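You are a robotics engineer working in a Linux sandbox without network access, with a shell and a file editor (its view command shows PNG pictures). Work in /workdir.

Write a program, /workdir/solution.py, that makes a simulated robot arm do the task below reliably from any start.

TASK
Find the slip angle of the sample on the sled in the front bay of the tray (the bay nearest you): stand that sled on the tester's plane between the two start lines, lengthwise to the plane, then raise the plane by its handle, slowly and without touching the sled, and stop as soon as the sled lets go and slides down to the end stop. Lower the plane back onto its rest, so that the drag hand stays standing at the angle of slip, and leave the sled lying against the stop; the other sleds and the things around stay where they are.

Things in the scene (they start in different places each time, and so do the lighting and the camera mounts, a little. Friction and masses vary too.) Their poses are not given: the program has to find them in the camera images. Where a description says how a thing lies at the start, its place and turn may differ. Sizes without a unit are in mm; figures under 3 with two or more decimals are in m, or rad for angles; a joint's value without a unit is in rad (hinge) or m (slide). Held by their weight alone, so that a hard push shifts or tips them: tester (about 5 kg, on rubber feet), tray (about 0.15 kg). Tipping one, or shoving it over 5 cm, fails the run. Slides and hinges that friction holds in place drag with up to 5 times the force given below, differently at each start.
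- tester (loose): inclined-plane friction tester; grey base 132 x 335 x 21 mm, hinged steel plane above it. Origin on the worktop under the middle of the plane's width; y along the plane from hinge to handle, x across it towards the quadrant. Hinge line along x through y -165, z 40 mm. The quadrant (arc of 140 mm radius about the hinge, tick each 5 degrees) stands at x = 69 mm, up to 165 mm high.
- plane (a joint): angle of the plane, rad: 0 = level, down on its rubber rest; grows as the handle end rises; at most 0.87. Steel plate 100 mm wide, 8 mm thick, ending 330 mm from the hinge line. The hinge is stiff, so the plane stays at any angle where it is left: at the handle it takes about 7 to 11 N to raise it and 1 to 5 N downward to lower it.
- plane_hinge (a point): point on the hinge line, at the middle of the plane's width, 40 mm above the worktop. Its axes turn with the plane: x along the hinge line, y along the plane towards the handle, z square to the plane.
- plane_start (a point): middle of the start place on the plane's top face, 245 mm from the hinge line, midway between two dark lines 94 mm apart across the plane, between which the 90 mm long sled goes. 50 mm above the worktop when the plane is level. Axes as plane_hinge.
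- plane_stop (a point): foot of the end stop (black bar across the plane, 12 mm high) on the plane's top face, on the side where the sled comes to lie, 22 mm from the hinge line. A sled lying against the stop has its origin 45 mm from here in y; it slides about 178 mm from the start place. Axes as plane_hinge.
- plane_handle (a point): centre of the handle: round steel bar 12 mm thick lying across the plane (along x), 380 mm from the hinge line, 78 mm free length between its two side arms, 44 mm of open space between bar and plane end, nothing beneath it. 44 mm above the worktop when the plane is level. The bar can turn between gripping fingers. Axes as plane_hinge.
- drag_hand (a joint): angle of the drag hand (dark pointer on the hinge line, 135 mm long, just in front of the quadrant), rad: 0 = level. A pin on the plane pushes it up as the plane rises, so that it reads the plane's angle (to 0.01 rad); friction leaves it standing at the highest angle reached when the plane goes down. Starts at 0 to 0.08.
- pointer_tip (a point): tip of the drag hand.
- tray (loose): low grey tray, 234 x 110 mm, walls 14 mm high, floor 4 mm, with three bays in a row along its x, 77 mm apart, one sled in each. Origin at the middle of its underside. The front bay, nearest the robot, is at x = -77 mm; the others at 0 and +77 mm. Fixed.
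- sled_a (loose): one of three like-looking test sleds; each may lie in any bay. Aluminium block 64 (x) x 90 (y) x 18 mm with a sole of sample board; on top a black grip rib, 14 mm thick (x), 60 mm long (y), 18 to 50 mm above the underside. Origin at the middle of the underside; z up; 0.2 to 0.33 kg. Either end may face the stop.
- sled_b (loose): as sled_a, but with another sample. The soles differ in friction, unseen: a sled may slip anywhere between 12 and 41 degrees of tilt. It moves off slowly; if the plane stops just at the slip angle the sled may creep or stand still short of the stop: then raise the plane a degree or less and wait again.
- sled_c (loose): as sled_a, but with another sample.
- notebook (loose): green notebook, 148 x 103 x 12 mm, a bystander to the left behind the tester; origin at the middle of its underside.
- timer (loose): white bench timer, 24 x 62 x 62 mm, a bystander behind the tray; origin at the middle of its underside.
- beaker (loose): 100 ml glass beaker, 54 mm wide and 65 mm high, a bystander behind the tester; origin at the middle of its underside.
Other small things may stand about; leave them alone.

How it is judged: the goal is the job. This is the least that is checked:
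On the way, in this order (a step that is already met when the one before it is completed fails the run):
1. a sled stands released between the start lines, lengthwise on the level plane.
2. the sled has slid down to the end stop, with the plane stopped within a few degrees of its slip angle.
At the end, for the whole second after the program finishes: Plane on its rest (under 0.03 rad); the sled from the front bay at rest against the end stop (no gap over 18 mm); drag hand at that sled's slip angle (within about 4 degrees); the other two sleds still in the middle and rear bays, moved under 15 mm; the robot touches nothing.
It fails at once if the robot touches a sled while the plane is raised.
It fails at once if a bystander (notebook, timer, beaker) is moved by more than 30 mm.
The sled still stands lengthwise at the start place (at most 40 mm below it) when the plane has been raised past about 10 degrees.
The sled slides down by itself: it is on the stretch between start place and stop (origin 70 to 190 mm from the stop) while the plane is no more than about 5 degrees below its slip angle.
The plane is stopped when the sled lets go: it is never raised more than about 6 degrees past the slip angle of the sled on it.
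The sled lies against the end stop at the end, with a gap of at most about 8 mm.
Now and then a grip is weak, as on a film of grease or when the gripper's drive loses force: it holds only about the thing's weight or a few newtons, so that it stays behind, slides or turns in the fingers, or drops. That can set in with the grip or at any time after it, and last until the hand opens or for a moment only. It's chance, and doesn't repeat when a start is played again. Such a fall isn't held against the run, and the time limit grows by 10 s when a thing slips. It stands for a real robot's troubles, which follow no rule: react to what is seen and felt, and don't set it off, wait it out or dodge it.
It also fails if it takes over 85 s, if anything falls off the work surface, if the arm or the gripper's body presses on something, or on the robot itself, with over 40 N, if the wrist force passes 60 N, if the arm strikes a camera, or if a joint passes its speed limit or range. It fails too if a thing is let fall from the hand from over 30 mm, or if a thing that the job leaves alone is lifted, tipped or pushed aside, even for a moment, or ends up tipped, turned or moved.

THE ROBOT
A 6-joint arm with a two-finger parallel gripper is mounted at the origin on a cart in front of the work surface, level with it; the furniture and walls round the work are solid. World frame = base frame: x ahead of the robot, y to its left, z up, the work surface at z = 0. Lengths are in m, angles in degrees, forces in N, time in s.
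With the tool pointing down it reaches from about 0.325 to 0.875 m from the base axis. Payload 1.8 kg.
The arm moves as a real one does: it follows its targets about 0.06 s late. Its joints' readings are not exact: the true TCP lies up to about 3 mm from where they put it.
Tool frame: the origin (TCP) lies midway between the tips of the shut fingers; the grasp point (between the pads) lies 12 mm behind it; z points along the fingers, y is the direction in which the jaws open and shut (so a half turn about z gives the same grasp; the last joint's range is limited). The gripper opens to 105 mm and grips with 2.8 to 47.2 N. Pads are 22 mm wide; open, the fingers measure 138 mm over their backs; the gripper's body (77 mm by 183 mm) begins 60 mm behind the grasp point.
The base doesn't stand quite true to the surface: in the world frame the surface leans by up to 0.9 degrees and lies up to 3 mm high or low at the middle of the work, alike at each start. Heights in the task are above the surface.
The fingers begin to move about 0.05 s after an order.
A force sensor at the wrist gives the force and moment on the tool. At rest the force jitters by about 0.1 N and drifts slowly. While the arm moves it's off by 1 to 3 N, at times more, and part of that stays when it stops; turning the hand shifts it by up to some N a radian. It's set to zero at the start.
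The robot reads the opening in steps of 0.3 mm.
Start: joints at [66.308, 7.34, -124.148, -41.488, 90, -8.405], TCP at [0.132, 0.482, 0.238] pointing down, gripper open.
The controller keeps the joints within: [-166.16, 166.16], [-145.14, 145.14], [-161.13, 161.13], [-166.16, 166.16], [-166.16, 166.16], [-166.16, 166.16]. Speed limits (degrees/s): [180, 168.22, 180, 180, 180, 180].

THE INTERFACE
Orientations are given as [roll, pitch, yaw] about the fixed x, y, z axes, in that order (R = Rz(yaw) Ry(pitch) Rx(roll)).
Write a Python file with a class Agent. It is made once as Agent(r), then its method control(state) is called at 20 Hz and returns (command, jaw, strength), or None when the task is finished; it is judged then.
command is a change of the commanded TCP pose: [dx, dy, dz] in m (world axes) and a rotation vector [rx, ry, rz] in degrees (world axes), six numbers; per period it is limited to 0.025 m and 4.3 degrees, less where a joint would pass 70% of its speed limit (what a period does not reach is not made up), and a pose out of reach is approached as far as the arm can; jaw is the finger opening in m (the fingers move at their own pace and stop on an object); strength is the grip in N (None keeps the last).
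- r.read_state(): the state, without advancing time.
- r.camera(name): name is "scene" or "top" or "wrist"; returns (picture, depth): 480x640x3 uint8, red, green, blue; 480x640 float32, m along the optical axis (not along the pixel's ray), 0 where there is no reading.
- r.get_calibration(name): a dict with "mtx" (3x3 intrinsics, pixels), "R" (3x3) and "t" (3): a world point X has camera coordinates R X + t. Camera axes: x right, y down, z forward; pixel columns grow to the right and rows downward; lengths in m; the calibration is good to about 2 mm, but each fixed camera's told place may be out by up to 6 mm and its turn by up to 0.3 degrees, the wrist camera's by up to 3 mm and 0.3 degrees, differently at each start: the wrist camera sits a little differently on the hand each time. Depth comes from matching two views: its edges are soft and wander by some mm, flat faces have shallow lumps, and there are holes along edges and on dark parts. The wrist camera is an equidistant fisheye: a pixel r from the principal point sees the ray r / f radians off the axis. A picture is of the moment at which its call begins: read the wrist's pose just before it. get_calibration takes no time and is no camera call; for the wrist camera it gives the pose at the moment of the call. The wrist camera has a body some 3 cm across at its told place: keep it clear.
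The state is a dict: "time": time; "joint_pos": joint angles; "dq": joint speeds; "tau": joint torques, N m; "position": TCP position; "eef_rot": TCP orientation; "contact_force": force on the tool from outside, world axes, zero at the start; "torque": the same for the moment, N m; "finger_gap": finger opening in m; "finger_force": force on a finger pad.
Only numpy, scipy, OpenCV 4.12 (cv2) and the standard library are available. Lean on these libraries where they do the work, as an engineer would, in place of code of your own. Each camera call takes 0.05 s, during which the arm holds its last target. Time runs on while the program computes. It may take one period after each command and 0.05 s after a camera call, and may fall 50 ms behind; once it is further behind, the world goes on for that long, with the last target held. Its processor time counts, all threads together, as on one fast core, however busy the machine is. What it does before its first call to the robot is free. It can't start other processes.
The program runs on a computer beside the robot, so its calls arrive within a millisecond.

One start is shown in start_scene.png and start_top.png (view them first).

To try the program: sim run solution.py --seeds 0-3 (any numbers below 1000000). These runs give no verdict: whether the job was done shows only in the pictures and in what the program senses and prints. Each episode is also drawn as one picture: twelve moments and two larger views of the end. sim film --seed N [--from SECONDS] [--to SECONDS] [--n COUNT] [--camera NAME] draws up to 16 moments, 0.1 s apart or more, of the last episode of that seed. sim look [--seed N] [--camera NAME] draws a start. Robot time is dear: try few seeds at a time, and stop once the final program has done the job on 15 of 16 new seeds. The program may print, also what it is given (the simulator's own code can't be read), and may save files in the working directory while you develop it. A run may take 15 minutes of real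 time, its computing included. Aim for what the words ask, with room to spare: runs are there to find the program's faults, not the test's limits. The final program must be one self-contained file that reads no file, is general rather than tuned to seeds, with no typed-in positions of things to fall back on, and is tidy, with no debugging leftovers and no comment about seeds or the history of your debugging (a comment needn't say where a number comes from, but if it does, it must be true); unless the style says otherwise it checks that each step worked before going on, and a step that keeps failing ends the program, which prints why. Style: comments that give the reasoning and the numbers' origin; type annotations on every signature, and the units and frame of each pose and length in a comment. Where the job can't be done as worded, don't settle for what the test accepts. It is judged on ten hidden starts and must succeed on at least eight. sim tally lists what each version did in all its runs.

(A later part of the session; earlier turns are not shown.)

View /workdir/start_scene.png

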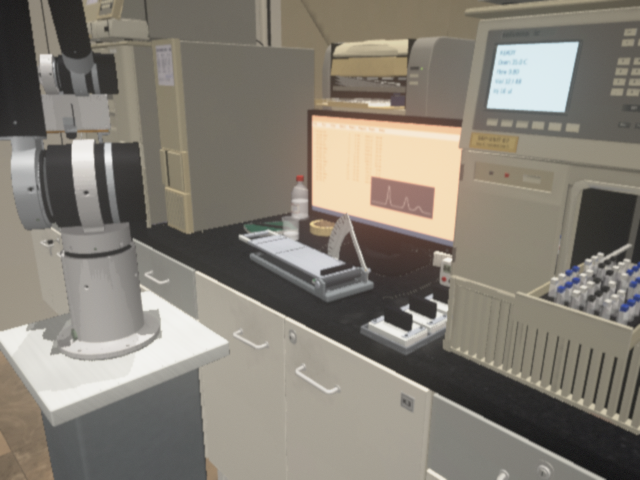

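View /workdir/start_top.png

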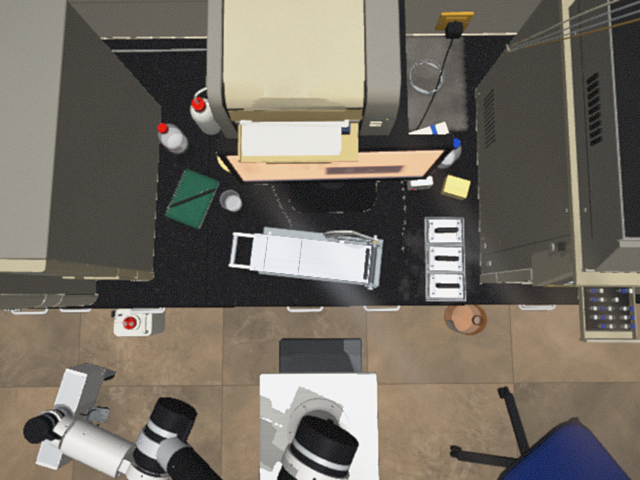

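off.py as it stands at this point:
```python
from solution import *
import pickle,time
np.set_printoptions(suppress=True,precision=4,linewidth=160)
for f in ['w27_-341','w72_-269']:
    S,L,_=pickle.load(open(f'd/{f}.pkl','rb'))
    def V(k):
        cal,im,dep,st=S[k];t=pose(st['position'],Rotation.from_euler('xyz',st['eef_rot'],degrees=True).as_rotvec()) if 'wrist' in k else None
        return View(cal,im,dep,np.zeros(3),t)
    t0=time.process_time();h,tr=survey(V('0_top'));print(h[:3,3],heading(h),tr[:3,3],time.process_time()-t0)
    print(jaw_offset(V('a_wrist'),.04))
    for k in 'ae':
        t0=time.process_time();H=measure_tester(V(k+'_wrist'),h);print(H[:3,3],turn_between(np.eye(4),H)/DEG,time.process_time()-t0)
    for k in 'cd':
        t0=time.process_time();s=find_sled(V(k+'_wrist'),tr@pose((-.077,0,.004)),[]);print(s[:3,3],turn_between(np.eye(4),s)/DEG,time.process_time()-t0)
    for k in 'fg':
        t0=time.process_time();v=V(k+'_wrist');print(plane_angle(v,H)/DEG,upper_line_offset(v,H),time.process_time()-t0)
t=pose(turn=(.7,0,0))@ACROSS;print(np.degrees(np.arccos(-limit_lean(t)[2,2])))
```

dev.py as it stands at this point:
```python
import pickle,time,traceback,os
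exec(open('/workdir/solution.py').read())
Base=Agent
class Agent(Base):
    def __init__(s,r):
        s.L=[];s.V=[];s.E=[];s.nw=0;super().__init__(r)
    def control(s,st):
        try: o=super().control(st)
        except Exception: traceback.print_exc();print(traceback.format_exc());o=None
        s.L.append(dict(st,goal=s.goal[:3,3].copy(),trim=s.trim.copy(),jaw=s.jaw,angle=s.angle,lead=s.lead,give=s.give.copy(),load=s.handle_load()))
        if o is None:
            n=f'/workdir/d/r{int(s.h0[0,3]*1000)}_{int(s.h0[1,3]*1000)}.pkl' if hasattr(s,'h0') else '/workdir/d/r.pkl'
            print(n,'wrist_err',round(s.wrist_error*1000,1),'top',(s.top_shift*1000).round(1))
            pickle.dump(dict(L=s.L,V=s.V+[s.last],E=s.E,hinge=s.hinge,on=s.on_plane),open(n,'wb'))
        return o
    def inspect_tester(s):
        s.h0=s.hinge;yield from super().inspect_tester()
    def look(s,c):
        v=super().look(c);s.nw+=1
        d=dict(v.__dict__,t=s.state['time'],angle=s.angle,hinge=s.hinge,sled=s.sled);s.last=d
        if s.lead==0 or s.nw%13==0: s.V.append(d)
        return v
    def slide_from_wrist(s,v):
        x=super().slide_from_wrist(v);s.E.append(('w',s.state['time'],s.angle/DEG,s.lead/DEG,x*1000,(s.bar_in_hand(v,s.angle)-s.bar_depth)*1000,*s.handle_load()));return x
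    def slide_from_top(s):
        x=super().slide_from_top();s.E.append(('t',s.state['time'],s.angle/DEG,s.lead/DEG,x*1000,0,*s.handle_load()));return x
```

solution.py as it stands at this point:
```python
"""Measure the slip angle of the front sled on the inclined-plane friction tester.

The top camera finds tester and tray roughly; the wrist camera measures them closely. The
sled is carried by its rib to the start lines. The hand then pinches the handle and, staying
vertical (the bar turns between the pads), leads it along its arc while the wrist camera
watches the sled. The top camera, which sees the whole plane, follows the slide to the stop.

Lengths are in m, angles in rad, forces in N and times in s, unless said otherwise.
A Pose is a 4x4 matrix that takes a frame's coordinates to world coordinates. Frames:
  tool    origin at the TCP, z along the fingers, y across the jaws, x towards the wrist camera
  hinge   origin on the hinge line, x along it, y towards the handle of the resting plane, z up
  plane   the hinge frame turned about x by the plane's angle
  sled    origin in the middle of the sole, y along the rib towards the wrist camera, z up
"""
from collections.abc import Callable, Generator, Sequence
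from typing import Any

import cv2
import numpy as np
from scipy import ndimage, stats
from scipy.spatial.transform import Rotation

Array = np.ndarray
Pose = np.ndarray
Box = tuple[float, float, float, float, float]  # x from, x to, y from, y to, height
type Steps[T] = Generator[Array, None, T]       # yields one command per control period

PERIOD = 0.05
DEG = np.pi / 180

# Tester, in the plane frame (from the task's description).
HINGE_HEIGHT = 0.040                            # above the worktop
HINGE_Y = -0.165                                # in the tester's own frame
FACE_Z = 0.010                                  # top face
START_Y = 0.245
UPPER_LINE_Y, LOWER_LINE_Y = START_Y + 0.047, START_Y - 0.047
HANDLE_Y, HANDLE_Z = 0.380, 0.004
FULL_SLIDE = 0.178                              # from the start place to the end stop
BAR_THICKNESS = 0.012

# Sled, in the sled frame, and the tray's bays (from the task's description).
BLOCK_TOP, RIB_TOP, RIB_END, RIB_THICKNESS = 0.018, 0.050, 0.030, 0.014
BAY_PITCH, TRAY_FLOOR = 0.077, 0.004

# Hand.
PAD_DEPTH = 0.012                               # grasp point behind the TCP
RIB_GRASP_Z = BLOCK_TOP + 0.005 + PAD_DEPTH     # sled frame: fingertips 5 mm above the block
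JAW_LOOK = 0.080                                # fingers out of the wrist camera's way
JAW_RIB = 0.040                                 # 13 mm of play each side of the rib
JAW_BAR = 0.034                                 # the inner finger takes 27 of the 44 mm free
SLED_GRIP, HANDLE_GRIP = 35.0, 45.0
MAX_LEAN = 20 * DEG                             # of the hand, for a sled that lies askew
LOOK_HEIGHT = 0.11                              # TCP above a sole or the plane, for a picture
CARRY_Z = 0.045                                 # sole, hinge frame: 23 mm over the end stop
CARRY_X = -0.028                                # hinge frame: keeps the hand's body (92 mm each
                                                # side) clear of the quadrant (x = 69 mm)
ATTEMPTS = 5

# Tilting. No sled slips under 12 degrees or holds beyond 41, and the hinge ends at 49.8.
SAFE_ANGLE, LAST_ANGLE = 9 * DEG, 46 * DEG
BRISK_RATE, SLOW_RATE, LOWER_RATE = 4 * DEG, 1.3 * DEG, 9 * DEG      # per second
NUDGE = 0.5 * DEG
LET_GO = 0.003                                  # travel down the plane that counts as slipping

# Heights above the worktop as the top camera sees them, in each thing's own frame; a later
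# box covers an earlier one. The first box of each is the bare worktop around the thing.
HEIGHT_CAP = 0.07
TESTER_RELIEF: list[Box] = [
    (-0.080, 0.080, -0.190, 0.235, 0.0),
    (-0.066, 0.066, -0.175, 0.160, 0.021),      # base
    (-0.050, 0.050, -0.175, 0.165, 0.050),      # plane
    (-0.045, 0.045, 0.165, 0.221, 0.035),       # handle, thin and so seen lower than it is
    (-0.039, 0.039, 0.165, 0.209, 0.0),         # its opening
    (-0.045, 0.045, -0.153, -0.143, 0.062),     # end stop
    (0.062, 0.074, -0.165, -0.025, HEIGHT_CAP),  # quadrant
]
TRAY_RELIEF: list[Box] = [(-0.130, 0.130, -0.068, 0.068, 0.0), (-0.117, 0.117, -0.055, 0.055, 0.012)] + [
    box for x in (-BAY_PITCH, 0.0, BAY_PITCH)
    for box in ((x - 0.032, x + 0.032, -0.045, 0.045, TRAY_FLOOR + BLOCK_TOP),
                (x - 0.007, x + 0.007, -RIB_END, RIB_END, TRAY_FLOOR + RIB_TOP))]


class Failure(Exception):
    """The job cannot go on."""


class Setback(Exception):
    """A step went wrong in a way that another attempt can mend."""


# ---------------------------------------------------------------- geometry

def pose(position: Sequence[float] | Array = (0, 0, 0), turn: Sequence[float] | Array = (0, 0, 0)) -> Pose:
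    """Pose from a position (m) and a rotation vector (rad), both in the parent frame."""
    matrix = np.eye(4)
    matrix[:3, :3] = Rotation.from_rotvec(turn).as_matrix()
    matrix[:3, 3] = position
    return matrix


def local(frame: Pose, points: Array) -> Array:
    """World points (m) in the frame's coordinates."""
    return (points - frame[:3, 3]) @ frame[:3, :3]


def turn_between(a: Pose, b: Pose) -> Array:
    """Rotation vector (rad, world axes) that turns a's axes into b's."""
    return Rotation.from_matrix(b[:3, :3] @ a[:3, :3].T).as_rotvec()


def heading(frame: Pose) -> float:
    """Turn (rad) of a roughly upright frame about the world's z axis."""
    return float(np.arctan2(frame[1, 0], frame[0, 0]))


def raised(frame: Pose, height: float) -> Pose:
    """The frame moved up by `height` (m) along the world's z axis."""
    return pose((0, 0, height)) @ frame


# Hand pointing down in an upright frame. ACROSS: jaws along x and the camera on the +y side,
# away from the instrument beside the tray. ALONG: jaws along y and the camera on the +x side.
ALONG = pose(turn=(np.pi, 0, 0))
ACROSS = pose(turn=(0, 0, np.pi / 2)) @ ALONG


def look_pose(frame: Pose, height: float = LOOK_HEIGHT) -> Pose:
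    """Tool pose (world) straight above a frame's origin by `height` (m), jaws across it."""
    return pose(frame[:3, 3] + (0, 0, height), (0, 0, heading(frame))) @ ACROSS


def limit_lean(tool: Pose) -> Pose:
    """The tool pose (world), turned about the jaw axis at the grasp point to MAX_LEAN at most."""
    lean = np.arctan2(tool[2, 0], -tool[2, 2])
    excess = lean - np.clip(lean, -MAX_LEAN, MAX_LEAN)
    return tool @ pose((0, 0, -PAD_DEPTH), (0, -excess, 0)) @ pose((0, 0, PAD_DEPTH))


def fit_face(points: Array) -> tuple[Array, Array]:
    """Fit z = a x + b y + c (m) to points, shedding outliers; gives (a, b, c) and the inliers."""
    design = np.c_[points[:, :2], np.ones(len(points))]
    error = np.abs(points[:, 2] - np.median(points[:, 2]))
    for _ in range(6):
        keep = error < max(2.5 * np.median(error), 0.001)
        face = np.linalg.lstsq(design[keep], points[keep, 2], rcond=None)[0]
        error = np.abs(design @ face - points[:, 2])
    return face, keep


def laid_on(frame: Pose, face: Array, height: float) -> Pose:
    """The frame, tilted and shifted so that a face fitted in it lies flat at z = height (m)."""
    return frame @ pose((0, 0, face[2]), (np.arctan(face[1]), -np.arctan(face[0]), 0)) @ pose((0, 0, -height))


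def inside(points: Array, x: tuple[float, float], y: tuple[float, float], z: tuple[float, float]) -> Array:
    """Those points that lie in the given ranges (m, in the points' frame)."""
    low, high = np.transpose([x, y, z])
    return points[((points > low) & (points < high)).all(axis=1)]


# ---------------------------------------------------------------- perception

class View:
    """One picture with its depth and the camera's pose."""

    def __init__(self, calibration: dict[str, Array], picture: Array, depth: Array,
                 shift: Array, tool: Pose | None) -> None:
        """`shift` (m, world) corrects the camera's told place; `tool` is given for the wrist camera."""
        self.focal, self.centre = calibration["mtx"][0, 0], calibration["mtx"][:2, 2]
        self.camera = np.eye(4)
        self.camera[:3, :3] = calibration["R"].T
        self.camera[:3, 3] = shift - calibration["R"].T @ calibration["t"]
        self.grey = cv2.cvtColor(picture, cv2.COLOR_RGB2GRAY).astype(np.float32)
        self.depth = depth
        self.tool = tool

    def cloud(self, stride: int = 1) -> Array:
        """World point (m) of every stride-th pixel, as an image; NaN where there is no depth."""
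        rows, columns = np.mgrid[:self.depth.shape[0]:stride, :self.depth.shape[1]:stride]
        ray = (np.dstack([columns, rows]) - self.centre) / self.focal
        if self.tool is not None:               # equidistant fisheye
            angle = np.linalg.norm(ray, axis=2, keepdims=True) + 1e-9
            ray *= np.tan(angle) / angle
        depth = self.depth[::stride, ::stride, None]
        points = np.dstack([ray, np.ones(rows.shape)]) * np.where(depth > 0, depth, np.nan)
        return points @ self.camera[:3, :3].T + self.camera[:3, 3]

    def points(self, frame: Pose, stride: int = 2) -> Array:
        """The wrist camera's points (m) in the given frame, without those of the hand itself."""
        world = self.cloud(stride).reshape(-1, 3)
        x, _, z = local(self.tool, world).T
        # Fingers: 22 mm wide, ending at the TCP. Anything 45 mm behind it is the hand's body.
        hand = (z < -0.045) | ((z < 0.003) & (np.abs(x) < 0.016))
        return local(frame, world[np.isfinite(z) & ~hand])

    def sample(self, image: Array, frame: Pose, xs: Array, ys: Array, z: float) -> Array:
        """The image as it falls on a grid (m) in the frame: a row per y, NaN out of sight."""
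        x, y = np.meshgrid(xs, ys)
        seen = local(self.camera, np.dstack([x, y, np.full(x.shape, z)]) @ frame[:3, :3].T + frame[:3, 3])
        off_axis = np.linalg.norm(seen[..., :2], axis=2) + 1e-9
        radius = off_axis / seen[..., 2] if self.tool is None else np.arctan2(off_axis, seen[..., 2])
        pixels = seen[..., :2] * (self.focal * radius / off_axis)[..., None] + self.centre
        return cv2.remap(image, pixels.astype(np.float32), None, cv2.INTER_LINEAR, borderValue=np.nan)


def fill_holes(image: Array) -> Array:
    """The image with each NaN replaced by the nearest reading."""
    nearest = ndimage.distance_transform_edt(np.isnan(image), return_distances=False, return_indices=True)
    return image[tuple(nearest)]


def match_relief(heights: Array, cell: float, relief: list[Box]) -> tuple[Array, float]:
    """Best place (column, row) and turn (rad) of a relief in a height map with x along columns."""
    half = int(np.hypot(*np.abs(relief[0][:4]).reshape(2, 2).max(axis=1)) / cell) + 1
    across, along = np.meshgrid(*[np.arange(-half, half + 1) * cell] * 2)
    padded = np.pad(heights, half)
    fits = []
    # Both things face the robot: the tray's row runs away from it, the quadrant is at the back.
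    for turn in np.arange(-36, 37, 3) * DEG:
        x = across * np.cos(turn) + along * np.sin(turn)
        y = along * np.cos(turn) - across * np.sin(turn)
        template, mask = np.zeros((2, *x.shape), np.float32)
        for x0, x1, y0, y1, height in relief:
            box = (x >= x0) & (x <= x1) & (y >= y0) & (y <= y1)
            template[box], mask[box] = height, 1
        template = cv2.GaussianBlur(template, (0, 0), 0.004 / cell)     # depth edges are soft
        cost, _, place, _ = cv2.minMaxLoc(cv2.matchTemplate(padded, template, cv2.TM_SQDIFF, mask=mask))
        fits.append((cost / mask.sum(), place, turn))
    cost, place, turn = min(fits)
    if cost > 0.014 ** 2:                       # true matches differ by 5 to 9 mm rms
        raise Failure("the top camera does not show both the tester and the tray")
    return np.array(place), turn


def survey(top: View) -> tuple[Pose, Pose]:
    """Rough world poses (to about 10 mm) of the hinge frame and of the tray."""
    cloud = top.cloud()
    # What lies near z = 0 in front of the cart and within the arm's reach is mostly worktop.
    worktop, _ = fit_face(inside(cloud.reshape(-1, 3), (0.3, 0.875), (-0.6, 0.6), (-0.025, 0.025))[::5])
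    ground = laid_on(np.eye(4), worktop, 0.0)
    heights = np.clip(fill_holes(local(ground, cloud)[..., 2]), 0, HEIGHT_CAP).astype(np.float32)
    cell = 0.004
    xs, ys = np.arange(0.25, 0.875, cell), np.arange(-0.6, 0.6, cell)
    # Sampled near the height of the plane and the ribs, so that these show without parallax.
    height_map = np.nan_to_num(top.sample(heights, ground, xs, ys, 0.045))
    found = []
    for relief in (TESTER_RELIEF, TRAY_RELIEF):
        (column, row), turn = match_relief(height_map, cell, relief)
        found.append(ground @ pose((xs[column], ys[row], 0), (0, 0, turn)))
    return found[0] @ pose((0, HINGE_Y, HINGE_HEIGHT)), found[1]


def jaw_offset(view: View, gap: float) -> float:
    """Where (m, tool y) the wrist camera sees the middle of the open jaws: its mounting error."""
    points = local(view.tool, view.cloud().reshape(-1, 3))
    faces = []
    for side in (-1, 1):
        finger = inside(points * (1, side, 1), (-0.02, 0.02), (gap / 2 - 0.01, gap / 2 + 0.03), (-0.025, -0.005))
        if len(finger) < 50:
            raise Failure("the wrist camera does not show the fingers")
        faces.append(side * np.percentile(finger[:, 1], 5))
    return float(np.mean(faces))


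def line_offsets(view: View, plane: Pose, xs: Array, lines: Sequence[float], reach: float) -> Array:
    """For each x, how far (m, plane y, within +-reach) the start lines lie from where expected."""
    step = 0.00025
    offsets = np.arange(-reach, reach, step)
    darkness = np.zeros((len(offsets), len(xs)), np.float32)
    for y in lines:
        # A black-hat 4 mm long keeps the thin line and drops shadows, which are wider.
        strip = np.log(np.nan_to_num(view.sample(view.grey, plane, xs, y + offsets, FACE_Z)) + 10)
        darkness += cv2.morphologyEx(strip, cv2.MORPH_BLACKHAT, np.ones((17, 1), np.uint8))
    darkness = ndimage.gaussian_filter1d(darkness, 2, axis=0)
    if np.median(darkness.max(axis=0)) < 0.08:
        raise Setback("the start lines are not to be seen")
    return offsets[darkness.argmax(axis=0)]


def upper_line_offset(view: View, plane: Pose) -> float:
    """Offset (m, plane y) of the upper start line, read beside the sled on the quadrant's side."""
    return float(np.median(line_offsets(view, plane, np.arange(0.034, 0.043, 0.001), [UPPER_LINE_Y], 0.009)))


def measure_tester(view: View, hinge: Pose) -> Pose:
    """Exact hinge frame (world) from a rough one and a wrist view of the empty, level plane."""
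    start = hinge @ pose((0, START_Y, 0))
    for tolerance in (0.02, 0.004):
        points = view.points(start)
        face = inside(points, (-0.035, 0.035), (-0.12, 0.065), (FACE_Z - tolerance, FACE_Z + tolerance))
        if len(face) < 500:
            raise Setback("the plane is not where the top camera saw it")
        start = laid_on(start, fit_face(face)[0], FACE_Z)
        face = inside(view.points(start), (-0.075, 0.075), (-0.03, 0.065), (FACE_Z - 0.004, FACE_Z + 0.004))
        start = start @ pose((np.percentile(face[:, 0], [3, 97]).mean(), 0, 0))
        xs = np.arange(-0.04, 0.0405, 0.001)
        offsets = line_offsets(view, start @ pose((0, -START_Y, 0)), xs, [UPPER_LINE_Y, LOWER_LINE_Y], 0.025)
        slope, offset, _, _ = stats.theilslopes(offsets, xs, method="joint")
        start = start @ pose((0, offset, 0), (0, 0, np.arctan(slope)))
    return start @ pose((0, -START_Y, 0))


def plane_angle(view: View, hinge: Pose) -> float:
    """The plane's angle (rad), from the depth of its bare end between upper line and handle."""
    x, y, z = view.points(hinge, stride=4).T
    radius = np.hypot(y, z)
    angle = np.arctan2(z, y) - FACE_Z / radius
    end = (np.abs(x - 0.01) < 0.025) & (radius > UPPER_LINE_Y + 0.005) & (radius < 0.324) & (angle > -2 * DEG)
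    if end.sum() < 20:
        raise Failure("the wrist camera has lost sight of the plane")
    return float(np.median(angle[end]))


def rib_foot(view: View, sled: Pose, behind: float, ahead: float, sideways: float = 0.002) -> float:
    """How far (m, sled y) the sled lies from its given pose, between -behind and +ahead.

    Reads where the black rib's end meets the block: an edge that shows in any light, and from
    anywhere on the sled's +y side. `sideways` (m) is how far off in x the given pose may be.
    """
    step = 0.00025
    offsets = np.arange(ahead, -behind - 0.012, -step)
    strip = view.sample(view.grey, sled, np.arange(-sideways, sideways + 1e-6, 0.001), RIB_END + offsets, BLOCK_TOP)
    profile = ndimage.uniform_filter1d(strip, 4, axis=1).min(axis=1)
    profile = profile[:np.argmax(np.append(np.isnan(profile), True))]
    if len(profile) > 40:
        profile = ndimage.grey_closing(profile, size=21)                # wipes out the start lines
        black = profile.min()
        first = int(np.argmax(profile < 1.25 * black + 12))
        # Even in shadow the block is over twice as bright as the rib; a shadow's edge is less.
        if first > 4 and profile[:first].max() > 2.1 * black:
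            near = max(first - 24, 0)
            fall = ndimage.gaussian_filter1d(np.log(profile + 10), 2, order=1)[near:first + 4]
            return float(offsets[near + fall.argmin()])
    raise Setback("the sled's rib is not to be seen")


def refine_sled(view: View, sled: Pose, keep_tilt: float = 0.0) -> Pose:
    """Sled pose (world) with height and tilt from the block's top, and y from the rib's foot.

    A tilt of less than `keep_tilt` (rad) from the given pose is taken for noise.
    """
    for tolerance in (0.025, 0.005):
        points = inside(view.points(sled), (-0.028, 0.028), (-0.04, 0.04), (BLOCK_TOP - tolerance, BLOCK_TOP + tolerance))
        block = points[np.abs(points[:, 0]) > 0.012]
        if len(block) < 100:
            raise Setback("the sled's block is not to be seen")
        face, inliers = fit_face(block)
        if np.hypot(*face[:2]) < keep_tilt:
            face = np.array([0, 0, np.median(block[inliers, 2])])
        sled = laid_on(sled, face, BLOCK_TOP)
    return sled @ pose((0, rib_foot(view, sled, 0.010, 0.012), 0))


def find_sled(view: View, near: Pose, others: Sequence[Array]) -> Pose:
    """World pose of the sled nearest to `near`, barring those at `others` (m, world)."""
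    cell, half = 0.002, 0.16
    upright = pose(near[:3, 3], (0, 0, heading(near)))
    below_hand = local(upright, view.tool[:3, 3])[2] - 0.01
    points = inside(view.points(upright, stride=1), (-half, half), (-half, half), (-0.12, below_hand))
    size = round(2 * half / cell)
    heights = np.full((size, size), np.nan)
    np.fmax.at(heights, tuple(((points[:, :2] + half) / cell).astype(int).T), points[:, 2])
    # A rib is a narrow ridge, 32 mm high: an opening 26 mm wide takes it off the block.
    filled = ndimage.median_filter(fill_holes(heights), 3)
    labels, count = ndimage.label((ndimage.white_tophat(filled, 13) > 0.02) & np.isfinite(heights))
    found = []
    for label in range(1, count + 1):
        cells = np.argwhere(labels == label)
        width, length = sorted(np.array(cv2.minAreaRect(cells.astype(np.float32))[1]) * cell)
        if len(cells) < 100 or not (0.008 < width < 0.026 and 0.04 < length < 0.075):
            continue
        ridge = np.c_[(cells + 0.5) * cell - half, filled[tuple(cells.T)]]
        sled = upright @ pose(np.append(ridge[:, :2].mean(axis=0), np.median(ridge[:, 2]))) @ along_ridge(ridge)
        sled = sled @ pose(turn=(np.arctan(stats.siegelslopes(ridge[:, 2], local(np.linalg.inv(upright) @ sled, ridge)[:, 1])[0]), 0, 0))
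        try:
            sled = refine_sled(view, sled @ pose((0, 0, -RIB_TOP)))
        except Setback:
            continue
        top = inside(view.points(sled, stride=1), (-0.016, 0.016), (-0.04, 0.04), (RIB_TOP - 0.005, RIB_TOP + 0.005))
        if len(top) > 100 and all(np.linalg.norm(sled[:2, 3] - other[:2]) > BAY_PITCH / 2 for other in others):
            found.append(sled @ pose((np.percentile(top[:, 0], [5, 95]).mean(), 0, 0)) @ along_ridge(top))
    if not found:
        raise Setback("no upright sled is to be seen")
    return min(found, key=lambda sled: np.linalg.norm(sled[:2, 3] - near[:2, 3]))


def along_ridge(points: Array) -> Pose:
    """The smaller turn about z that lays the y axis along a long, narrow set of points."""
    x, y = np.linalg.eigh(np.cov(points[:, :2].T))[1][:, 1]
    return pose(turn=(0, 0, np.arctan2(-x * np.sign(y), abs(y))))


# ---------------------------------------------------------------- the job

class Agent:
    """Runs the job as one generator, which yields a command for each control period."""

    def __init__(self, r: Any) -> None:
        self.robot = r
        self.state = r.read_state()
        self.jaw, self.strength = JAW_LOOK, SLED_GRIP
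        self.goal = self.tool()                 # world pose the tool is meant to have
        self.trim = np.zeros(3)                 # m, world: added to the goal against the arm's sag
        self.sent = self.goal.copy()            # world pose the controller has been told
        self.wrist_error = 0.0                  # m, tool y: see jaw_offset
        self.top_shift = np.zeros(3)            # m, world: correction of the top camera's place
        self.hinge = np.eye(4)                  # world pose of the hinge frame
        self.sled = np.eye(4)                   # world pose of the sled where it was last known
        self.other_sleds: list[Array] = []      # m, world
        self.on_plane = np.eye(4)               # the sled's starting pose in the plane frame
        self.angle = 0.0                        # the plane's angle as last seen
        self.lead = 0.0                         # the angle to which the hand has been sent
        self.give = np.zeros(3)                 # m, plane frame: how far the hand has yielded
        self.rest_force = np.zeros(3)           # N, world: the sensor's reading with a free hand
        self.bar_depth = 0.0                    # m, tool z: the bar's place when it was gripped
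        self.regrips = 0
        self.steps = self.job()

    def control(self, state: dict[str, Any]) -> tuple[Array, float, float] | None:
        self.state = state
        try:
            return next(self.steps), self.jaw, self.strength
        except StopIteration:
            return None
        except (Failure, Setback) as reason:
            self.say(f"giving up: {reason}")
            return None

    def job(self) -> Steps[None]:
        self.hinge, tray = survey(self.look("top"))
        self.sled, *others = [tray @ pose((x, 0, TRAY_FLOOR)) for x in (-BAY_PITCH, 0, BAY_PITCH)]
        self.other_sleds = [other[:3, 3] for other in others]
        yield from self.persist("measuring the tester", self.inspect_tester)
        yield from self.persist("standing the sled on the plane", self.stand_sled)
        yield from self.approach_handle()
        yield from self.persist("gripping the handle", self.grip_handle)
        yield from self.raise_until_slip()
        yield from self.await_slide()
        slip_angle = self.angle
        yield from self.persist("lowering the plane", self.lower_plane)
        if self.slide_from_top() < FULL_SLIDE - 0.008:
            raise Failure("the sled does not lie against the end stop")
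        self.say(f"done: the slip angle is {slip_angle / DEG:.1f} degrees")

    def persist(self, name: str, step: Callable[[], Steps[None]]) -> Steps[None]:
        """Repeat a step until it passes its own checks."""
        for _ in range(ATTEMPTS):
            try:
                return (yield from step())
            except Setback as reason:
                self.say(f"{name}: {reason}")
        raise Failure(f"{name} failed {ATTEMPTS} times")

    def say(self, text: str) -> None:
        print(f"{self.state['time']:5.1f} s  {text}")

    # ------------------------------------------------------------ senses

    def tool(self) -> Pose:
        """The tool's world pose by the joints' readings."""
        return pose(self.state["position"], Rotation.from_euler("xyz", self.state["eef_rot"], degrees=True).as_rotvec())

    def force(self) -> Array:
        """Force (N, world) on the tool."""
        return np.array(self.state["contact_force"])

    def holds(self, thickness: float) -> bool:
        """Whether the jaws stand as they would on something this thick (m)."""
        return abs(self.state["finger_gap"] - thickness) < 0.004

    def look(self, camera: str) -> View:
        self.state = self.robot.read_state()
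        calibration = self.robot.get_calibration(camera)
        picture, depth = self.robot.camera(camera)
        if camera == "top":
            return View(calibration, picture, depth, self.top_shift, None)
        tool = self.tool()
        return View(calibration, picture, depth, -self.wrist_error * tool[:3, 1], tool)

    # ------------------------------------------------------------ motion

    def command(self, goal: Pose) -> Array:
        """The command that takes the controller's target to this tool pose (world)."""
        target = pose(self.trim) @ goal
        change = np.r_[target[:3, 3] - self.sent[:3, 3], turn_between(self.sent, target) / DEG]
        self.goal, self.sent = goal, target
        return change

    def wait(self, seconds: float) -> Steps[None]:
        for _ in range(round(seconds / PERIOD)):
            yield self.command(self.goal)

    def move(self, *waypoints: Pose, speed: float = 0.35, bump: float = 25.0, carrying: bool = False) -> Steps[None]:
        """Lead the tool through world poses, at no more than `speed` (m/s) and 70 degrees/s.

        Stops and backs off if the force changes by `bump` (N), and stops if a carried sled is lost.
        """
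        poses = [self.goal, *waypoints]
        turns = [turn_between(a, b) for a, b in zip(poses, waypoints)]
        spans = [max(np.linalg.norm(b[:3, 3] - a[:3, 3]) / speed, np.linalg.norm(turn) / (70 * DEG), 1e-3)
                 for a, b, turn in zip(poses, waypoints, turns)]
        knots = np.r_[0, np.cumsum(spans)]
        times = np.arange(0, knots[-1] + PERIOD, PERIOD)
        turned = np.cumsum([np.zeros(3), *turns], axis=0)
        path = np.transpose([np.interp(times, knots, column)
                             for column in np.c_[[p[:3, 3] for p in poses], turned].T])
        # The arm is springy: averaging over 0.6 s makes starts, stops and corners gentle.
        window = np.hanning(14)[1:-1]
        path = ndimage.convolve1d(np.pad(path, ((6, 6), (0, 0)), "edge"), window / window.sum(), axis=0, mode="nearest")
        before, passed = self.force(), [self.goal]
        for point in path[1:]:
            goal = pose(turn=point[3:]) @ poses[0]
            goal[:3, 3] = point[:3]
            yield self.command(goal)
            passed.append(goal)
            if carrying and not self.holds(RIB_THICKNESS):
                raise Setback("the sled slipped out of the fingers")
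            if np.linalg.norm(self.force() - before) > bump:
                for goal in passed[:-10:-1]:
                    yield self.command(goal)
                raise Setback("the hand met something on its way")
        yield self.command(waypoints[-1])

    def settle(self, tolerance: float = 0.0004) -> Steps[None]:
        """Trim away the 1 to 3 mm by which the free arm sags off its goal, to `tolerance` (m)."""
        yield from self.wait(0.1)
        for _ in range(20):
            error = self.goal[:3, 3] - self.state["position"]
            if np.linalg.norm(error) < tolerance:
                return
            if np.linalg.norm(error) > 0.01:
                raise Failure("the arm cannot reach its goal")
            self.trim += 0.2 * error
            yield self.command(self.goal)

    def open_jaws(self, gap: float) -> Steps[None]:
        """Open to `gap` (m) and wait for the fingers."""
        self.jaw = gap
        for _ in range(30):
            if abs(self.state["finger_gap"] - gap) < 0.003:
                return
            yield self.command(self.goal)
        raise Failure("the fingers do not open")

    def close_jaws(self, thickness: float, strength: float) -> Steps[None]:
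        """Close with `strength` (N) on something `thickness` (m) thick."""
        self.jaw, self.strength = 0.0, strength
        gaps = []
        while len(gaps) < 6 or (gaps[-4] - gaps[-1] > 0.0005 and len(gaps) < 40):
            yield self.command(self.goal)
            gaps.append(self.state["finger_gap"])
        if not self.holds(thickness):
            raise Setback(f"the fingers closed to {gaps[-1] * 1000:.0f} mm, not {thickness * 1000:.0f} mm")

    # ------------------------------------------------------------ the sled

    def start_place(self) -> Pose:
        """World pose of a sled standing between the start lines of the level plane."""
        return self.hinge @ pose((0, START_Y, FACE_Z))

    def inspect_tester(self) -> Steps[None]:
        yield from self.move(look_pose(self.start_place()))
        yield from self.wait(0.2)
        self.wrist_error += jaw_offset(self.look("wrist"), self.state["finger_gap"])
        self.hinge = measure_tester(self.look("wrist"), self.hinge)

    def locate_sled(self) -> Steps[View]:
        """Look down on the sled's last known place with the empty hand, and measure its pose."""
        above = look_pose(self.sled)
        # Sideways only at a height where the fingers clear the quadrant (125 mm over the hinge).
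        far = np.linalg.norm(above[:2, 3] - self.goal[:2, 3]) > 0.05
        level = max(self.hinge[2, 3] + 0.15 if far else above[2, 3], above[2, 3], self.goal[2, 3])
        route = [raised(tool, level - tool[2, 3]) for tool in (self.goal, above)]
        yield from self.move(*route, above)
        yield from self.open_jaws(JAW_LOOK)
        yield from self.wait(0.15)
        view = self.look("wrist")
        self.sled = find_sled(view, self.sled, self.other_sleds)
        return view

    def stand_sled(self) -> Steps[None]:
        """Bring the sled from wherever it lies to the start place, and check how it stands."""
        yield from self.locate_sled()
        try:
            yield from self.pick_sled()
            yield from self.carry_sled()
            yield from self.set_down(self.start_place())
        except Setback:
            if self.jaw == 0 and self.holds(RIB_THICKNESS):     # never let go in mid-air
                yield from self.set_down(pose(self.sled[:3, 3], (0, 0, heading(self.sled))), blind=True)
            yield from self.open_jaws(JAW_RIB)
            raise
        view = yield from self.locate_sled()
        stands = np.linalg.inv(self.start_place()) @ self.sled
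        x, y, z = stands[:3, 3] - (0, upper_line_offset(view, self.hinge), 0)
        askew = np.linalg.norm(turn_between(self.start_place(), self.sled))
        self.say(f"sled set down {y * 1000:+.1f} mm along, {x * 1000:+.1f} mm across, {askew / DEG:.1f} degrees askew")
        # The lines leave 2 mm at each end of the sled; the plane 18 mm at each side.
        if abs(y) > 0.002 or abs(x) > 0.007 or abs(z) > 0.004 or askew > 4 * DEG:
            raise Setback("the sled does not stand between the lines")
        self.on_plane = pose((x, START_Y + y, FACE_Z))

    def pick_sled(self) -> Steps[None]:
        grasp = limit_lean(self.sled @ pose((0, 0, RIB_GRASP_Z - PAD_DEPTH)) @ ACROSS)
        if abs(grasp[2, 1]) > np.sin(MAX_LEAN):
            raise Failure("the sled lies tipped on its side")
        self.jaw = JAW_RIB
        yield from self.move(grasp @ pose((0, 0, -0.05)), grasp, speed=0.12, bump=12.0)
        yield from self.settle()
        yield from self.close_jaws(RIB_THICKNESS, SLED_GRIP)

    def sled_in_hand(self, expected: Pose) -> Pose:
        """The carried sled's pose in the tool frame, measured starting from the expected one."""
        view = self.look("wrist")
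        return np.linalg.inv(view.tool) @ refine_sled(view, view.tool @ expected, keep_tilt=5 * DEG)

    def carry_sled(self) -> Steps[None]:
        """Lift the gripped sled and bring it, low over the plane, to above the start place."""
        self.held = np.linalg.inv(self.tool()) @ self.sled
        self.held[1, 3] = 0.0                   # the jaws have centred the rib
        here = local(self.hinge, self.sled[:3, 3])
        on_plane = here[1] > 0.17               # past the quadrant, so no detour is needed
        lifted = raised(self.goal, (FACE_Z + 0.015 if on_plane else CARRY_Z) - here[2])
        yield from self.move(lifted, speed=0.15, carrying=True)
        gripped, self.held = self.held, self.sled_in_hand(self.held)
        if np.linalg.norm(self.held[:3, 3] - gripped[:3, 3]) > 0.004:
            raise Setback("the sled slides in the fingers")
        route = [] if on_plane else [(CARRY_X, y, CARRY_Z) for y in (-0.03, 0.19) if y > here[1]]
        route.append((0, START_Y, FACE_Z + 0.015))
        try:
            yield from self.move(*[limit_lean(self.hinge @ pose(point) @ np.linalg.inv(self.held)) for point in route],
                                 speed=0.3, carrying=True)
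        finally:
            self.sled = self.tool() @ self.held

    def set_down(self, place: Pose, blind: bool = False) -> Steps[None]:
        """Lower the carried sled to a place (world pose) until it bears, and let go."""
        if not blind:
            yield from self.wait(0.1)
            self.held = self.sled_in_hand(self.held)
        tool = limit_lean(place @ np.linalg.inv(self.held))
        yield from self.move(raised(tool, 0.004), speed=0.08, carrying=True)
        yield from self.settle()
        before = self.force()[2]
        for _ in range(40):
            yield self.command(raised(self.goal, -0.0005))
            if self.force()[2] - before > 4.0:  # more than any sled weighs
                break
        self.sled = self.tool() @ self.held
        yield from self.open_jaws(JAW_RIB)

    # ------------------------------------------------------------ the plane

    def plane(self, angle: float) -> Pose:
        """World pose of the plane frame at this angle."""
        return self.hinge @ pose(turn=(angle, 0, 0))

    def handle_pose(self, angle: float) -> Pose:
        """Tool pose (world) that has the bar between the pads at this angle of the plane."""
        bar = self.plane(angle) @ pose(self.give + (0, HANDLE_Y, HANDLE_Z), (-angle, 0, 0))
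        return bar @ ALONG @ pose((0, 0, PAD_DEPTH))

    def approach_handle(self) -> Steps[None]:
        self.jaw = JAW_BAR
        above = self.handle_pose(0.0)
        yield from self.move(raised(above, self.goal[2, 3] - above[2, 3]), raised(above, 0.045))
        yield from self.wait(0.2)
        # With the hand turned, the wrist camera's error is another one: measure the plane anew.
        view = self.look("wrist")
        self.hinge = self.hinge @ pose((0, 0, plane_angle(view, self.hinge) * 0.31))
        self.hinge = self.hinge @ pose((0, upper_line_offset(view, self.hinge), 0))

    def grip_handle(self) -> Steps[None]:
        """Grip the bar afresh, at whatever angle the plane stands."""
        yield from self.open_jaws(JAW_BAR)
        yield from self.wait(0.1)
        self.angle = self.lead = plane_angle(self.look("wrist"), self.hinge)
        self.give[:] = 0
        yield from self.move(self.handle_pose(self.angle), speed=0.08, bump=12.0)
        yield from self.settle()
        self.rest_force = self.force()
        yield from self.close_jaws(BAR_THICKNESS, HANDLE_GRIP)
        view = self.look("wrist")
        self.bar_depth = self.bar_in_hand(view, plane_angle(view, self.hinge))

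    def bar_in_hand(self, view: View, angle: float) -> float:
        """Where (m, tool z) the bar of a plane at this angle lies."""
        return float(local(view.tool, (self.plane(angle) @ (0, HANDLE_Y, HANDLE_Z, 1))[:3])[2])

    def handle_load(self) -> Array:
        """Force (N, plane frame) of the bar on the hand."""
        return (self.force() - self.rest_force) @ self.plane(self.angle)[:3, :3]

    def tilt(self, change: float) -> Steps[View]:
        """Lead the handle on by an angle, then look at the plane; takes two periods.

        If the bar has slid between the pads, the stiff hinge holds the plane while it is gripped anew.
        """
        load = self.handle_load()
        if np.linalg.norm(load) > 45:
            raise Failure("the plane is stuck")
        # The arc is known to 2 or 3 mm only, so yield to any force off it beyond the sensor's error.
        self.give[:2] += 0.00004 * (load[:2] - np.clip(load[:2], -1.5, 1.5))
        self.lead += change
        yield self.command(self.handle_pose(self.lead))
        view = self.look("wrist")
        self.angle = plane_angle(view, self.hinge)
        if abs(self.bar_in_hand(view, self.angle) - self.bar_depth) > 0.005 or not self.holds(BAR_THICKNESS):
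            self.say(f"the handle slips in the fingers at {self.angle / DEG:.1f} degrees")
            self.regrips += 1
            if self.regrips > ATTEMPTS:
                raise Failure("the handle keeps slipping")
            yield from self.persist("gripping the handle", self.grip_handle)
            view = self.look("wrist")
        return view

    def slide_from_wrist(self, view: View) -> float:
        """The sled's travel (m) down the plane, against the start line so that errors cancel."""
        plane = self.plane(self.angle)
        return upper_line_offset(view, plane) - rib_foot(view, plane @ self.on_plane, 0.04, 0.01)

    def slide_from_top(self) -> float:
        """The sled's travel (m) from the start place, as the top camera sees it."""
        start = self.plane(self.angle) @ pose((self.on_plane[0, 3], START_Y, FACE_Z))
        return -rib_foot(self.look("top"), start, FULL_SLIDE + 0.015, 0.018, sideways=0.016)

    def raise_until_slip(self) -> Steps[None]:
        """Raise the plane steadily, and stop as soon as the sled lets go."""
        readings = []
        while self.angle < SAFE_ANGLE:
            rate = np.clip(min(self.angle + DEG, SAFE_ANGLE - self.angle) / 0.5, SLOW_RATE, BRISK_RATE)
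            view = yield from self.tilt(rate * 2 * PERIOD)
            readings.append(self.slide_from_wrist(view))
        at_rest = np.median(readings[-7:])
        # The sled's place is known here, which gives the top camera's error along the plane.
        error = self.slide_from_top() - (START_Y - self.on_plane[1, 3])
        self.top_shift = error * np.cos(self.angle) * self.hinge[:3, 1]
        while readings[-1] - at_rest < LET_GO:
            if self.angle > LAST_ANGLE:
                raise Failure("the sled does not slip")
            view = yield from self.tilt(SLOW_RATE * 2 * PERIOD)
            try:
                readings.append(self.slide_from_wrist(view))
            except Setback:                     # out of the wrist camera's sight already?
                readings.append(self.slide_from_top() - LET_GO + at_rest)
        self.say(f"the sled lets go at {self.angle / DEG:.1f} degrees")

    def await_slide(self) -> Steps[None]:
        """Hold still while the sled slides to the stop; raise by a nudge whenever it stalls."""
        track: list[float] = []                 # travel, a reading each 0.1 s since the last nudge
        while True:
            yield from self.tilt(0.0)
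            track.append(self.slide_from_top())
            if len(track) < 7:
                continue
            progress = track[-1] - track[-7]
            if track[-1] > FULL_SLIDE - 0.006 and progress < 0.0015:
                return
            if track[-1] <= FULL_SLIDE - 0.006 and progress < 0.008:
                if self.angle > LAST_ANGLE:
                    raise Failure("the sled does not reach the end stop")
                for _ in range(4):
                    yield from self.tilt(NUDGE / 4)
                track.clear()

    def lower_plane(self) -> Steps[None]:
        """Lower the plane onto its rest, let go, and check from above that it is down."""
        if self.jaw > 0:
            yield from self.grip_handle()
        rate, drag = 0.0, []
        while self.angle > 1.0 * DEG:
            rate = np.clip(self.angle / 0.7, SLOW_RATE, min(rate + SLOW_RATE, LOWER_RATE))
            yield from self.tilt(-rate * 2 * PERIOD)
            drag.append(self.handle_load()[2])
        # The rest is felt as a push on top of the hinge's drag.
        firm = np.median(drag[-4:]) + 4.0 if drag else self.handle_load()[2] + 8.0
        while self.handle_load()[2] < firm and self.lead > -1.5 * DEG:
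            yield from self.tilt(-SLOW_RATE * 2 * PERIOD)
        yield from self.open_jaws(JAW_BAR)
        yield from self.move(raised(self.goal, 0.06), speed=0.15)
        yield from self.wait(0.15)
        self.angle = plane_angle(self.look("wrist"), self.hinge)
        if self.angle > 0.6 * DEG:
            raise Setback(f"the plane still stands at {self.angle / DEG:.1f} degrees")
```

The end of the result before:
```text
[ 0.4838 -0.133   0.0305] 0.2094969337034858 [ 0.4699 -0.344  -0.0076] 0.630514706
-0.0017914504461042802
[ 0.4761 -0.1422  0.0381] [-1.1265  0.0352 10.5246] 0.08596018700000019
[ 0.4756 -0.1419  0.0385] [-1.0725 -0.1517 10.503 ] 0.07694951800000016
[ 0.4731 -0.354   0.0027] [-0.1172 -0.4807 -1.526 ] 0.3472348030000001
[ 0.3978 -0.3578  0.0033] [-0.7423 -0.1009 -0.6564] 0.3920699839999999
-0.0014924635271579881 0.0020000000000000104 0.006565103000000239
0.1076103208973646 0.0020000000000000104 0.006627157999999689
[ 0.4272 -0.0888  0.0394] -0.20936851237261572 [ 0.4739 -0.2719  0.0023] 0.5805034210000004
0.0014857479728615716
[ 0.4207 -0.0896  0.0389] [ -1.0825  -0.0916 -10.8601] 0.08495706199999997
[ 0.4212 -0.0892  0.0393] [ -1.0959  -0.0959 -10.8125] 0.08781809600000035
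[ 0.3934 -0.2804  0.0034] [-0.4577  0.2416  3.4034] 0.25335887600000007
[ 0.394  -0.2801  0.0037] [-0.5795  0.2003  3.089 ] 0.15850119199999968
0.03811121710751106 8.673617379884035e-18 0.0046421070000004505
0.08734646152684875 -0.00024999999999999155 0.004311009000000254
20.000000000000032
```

```bash
cd /workdir; cat >> off.py <<'E'
import solution
S,L,_=pickle.load(open(f'd/w27_-341.pkl','rb'));h,tr=survey(V('0_top'))
o=solution.refine_sled
def rs(v,s,**k):
    print('cand',s[:3,3],turn_between(np.eye(4),s)/DEG)
    try:return o(v,s)
    except Exception as e:print(e);raise
solution.refine_sled=rs
o2=solution.rib_foot
def rf(v,s,b,a):
    print(s[:3,3],v.sample(v.grey,s,np.array([0.,0.001]),.03+np.arange(a,-b-.012,-.001),.018)[:,0].astype(int));return o2(v,s,b,a)
solution.rib_foot=rf
find_sled(V('c_wrist'),tr@pose((-.077,0,.004)),[])
E
OMP_NUM_THREADS=1 python3 off.py | tail -14
```

```text
[ 0.3934 -0.2804  0.0034] [-0.4577  0.2416  3.4034] 0.280019491
[ 0.394  -0.2801  0.0037] [-0.5795  0.2003  3.089 ] 0.19114700499999993
0.03811121710751106 8.673617379884035e-18 0.006354409000000061
0.08734646152684875 -0.00024999999999999155 0.00635283299999978
20.000000000000032
cand [ 0.3974 -0.358   0.0027] [-0.2071 -0.0003  0.1781]
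[ 0.3974 -0.3582  0.0029] [137 138 138 138 139 139 139 138 138 138 142 132  92  71  69  70  70  71  72  73  73  73  75  75  75  78  83  84  84  84  84  85  84  85]
the sled's rib is not to be seen
cand [ 0.4177 -0.4522  0.0202] [  6.0909  -5.2359 -81.2462]
the sled's block is not to be seen
cand [ 0.4742 -0.3546  0.0025] [-0.367   0.0042 -1.3197]
[ 0.4744 -0.3545  0.0027] [229 230 230 231 231 231 228 200 154 140 143 131  96  80  79  79  79  80  81  81  82  82  82  82  83  84  84  83  84  84  85  85  85  85]
cand [ 0.5472 -0.3566  0.0029] [-0.7895  0.0114 -1.6529]
[ 0.548  -0.3567  0.0035] [195 219 223 224 224 225 222 196 151 137 136 138 143 116  84  73  72  73  73  73  73  73  74  74  75  75  75  76  76  76  76  76  77  77]
```

```bash
cd /workdir; python3 - <<'E'
s=open('solution.py').read()
a=s.index("        profile = ndimage.grey_closing(profile, size=21)");b=s.index("            return float(offsets[near + fall.argmin()])")
s=s[:a]+'''        profile = np.log(ndimage.grey_closing(profile, size=21) + 10)   # wipes out the start lines
        # On a log scale, shadows reach half-way at most from the lit metal down to the rib's black.
        contrast = np.ptp(profile)
        first = int(np.argmax(profile <= profile.min() + 0.3 * contrast))
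        if first > 4 and contrast > 0.35:
            near = max(first - 16, 0)
            fall = ndimage.gaussian_filter1d(profile, 2, order=1)[near:first + 4]
'''+s[b:]
s=s.replace("(-0.080, 0.080, -0.190, 0.235, 0.0)","(-0.075, 0.095, -0.190, 0.235, 0.0)").replace("(-0.066, 0.066, -0.175, 0.160, 0.021),      # base","(-0.054, 0.078, -0.175, 0.160, 0.021),      # base, reaching out under the quadrant")
open('solution.py','w').write(s)
E
OMP_NUM_THREADS=1 python3 off.py | head -16; sim run dev.py --seeds 0-1
```

```text
[ 0.4798 -0.133   0.0304] 0.2094969337034858 [ 0.4699 -0.344  -0.0076] 0.595694762
-0.0017914504461042802
[ 0.4761 -0.1422  0.0381] [-1.1269  0.0353 10.5121] 0.09556256800000007
[ 0.4759 -0.1418  0.0385] [-1.0728 -0.1521 10.5628] 0.08727076900000008
[ 0.3972 -0.358   0.0029] [-1.0065 -0.0112  0.3667] 0.4270598520000002
[ 0.3978 -0.3578  0.0033] [-0.7423 -0.1009 -0.6564] 0.4085158370000004
-0.0033358503253610463 0.0020000000000000104 0.006666789000000062
0.10759671127741045 0.0020000000000000104 0.006293576000000023
[ 0.4232 -0.0888  0.0393] -0.20936851237261572 [ 0.4739 -0.2719  0.0023] 0.5911551740000003
0.0014857479728615716
[ 0.4208 -0.0896  0.0389] [ -1.0837  -0.0932 -10.8319] 0.07855738500000031
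[ 0.421  -0.0892  0.0393] [ -1.096   -0.0977 -10.8602] 0.08445901699999991
[ 0.3934 -0.2804  0.0034] [-0.4577  0.2416  3.4034] 0.3331427389999999
[ 0.394  -0.2801  0.0037] [-0.5795  0.2003  3.089 ] 0.20318165299999968
0.038133625051697255 8.673617379884035e-18 0.006457995999999966
0.0872988665862865 -0.00024999999999999155 0.006234185000000281
seed 0: stopped at 60.69 s: the program stopped with an error, or used up its computing time (60.69 s, 0.69 s of it while the program computed)
  peaks (forces smoothed over 0.04 s; joint_speed as a share of its limit): {'wrist_N': 27.34, 'joint_speed': 0.45}
  printed:
    Traceback (most recent call last):
      File "/workdir/dev.py", line 14, in control
        pickle.dump(dict(L=s.L,V=s.V+[s.last],E=s.E,hinge=s.hinge,on=s.on_plane),open(n,'wb'))
        ~~~~~~~~~~~^^^^^^^^^^^^^^^^^^^^^^^^^^^^^^^^^^^^^^^^^^^^^^^^^^^^^^^^^^^^^^^^^^^^^^^^^^^
    OSError: [Errno 27] File too large
     10.1 s  standing the sled on the plane: the sled slipped out of the fingers
     22.3 s  sled set down -1.7 mm along, -0.0 mm across, 0.4 degrees askew
     51.7 s  the sled lets go at 36.3 degrees
     60.6 s  done: the slip angle is 36.5 degrees
    /workdir/d/r423_-88.pkl wrist_err 1.5 top [ 0.1  0.5 -0. ]
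seed 1: stopped at 47.78 s: the program stopped with an error, or used up its computing time (47.78 s, 0.68 s of it while the program computed)
  peaks (forces smoothed over 0.04 s; joint_speed as a share of its limit): {'wrist_N': 27.84, 'joint_speed': 0.47}
  printed:
    Traceback (most recent call last):
      File "/workdir/dev.py", line 14, in control
        pickle.dump(dict(L=s.L,V=s.V+[s.last],E=s.E,hinge=s.hinge,on=s.on_plane),open(n,'wb'))
        ~~~~~~~~~~~^^^^^^^^^^^^^^^^^^^^^^^^^^^^^^^^^^^^^^^^^^^^^^^^^^^^^^^^^^^^^^^^^^^^^^^^^^^
    OSError: [Errno 27] File too large
     15.2 s  sled set down -2.8 mm along, +0.6 mm across, 0.3 degrees askew
     15.2 s  standing the sled on the plane: the sled does not stand between the lines
     23.3 s  sled set down -0.8 mm along, +0.7 mm across, 0.5 degrees askew
     40.2 s  the sled lets go at 19.8 degrees
     47.7 s  done: the slip angle is 19.9 degrees
    /workdir/d/r479_-132.pkl wrist_err -1.5 top [ 1.1 -5.9  0.1]
seed 0 drawn, picture: /workdir/pics/film_10_0.png
seed 1 drawn, picture: /workdir/pics/film_10_1.png
2 run
```

View /workdir/pics/film_10_0.png

```bash
cd /workdir; ls -la d/r*; rm d/r*; python3 - <<'E'
s=open('dev.py').read()
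s=s.replace("d=dict(v.__dict__,t=","d=dict(v.__dict__,t=").replace("pickle.dump(dict(L=s.L,V=s.V+[s.last],","pickle.dump(dict(L=s.L,V=[dict(d,grey=d['grey'].astype(np.uint8),depth=(np.minimum(d['depth'],6)*1e4).astype(np.uint16)) for d in s.V[:26]+[s.last]],").replace("s.nw%13==0","s.nw%41==0")
open('dev.py','w').write(s)
E
sim run dev.py --seeds 2-3
```

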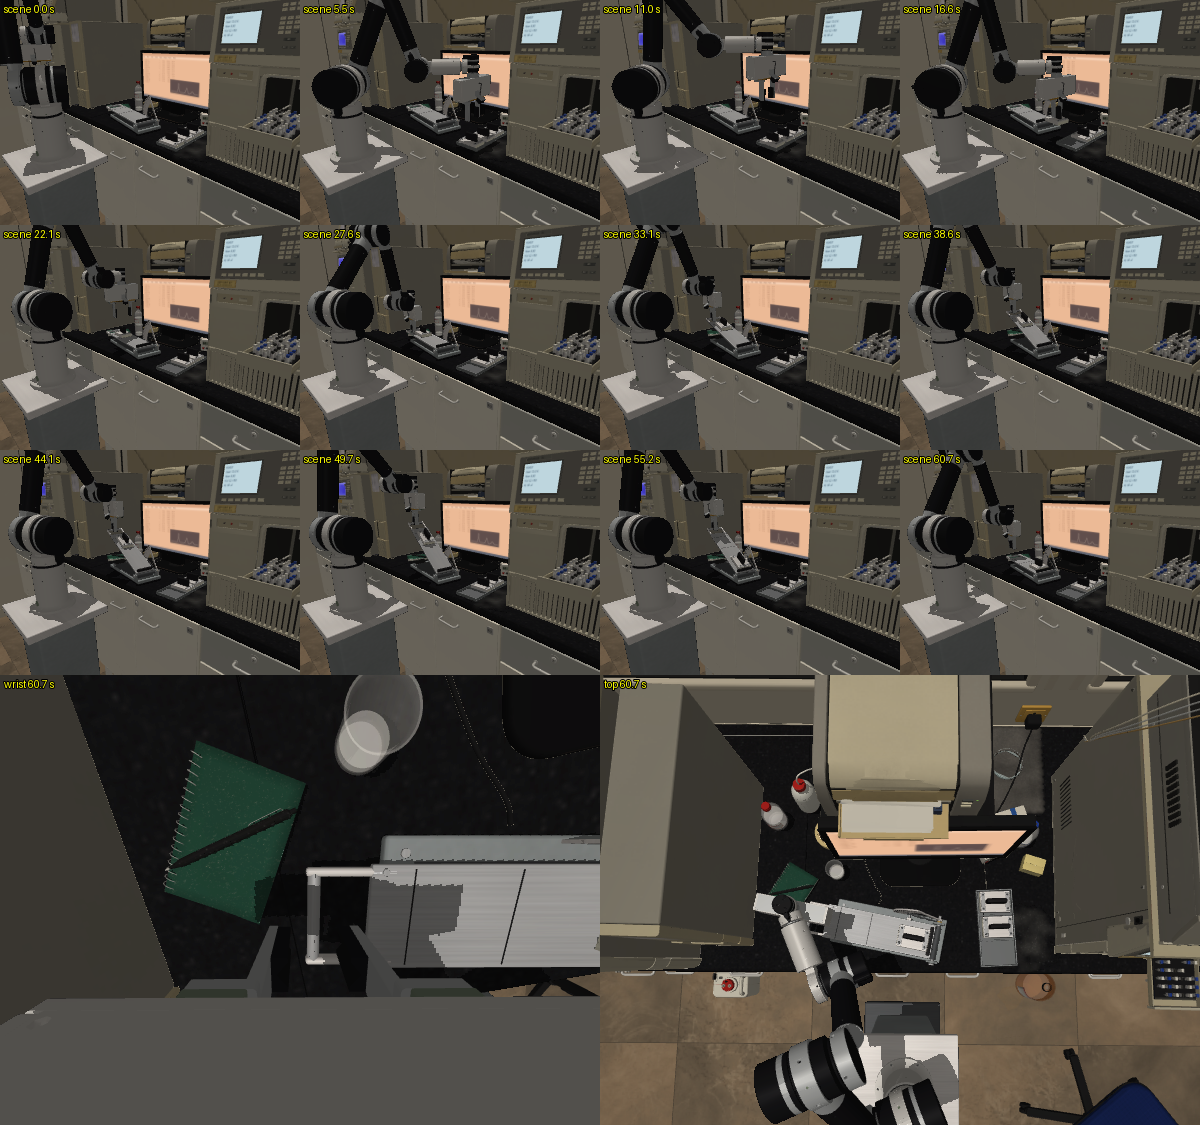

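```text
-rw-r--r-- 1 agent agent 67108864 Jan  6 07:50 d/r423_-88.pkl
-rw-r--r-- 1 agent agent 67108864 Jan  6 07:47 d/r479_-132.pkl
seed 2: ran (57.51 s, 0.56 s of it while the program computed)
  peaks (forces smoothed over 0.04 s; joint_speed as a share of its limit): {'wrist_N': 25.71, 'joint_speed': 0.45}
  printed:
     16.4 s  sled set down -1.4 mm along, +1.0 mm across, 0.6 degrees askew
     46.9 s  the sled lets go at 37.3 degrees
     56.2 s  done: the slip angle is 37.5 degrees
    /workdir/d/r443_-62.pkl wrist_err 0.8 top [-0.1 -0.9  0. ]
seed 3: ran (41.02 s, 0.52 s of it while the program computed)
  peaks (forces smoothed over 0.04 s; joint_speed as a share of its limit): {'wrist_N': 24.79, 'joint_speed': 0.46}
  printed:
     15.7 s  sled set down -0.3 mm along, +0.6 mm across, 0.1 degrees askew
     32.1 s  the sled lets go at 19.8 degrees
     39.7 s  done: the slip angle is 20.0 degrees
    /workdir/d/r478_-171.pkl wrist_err 0.5 top [-0.3  7.4 -0.1]
seed 2 drawn, picture: /workdir/pics/film_12_2.png
seed 3 drawn, picture: /workdir/pics/film_12_3.png
2 run
```

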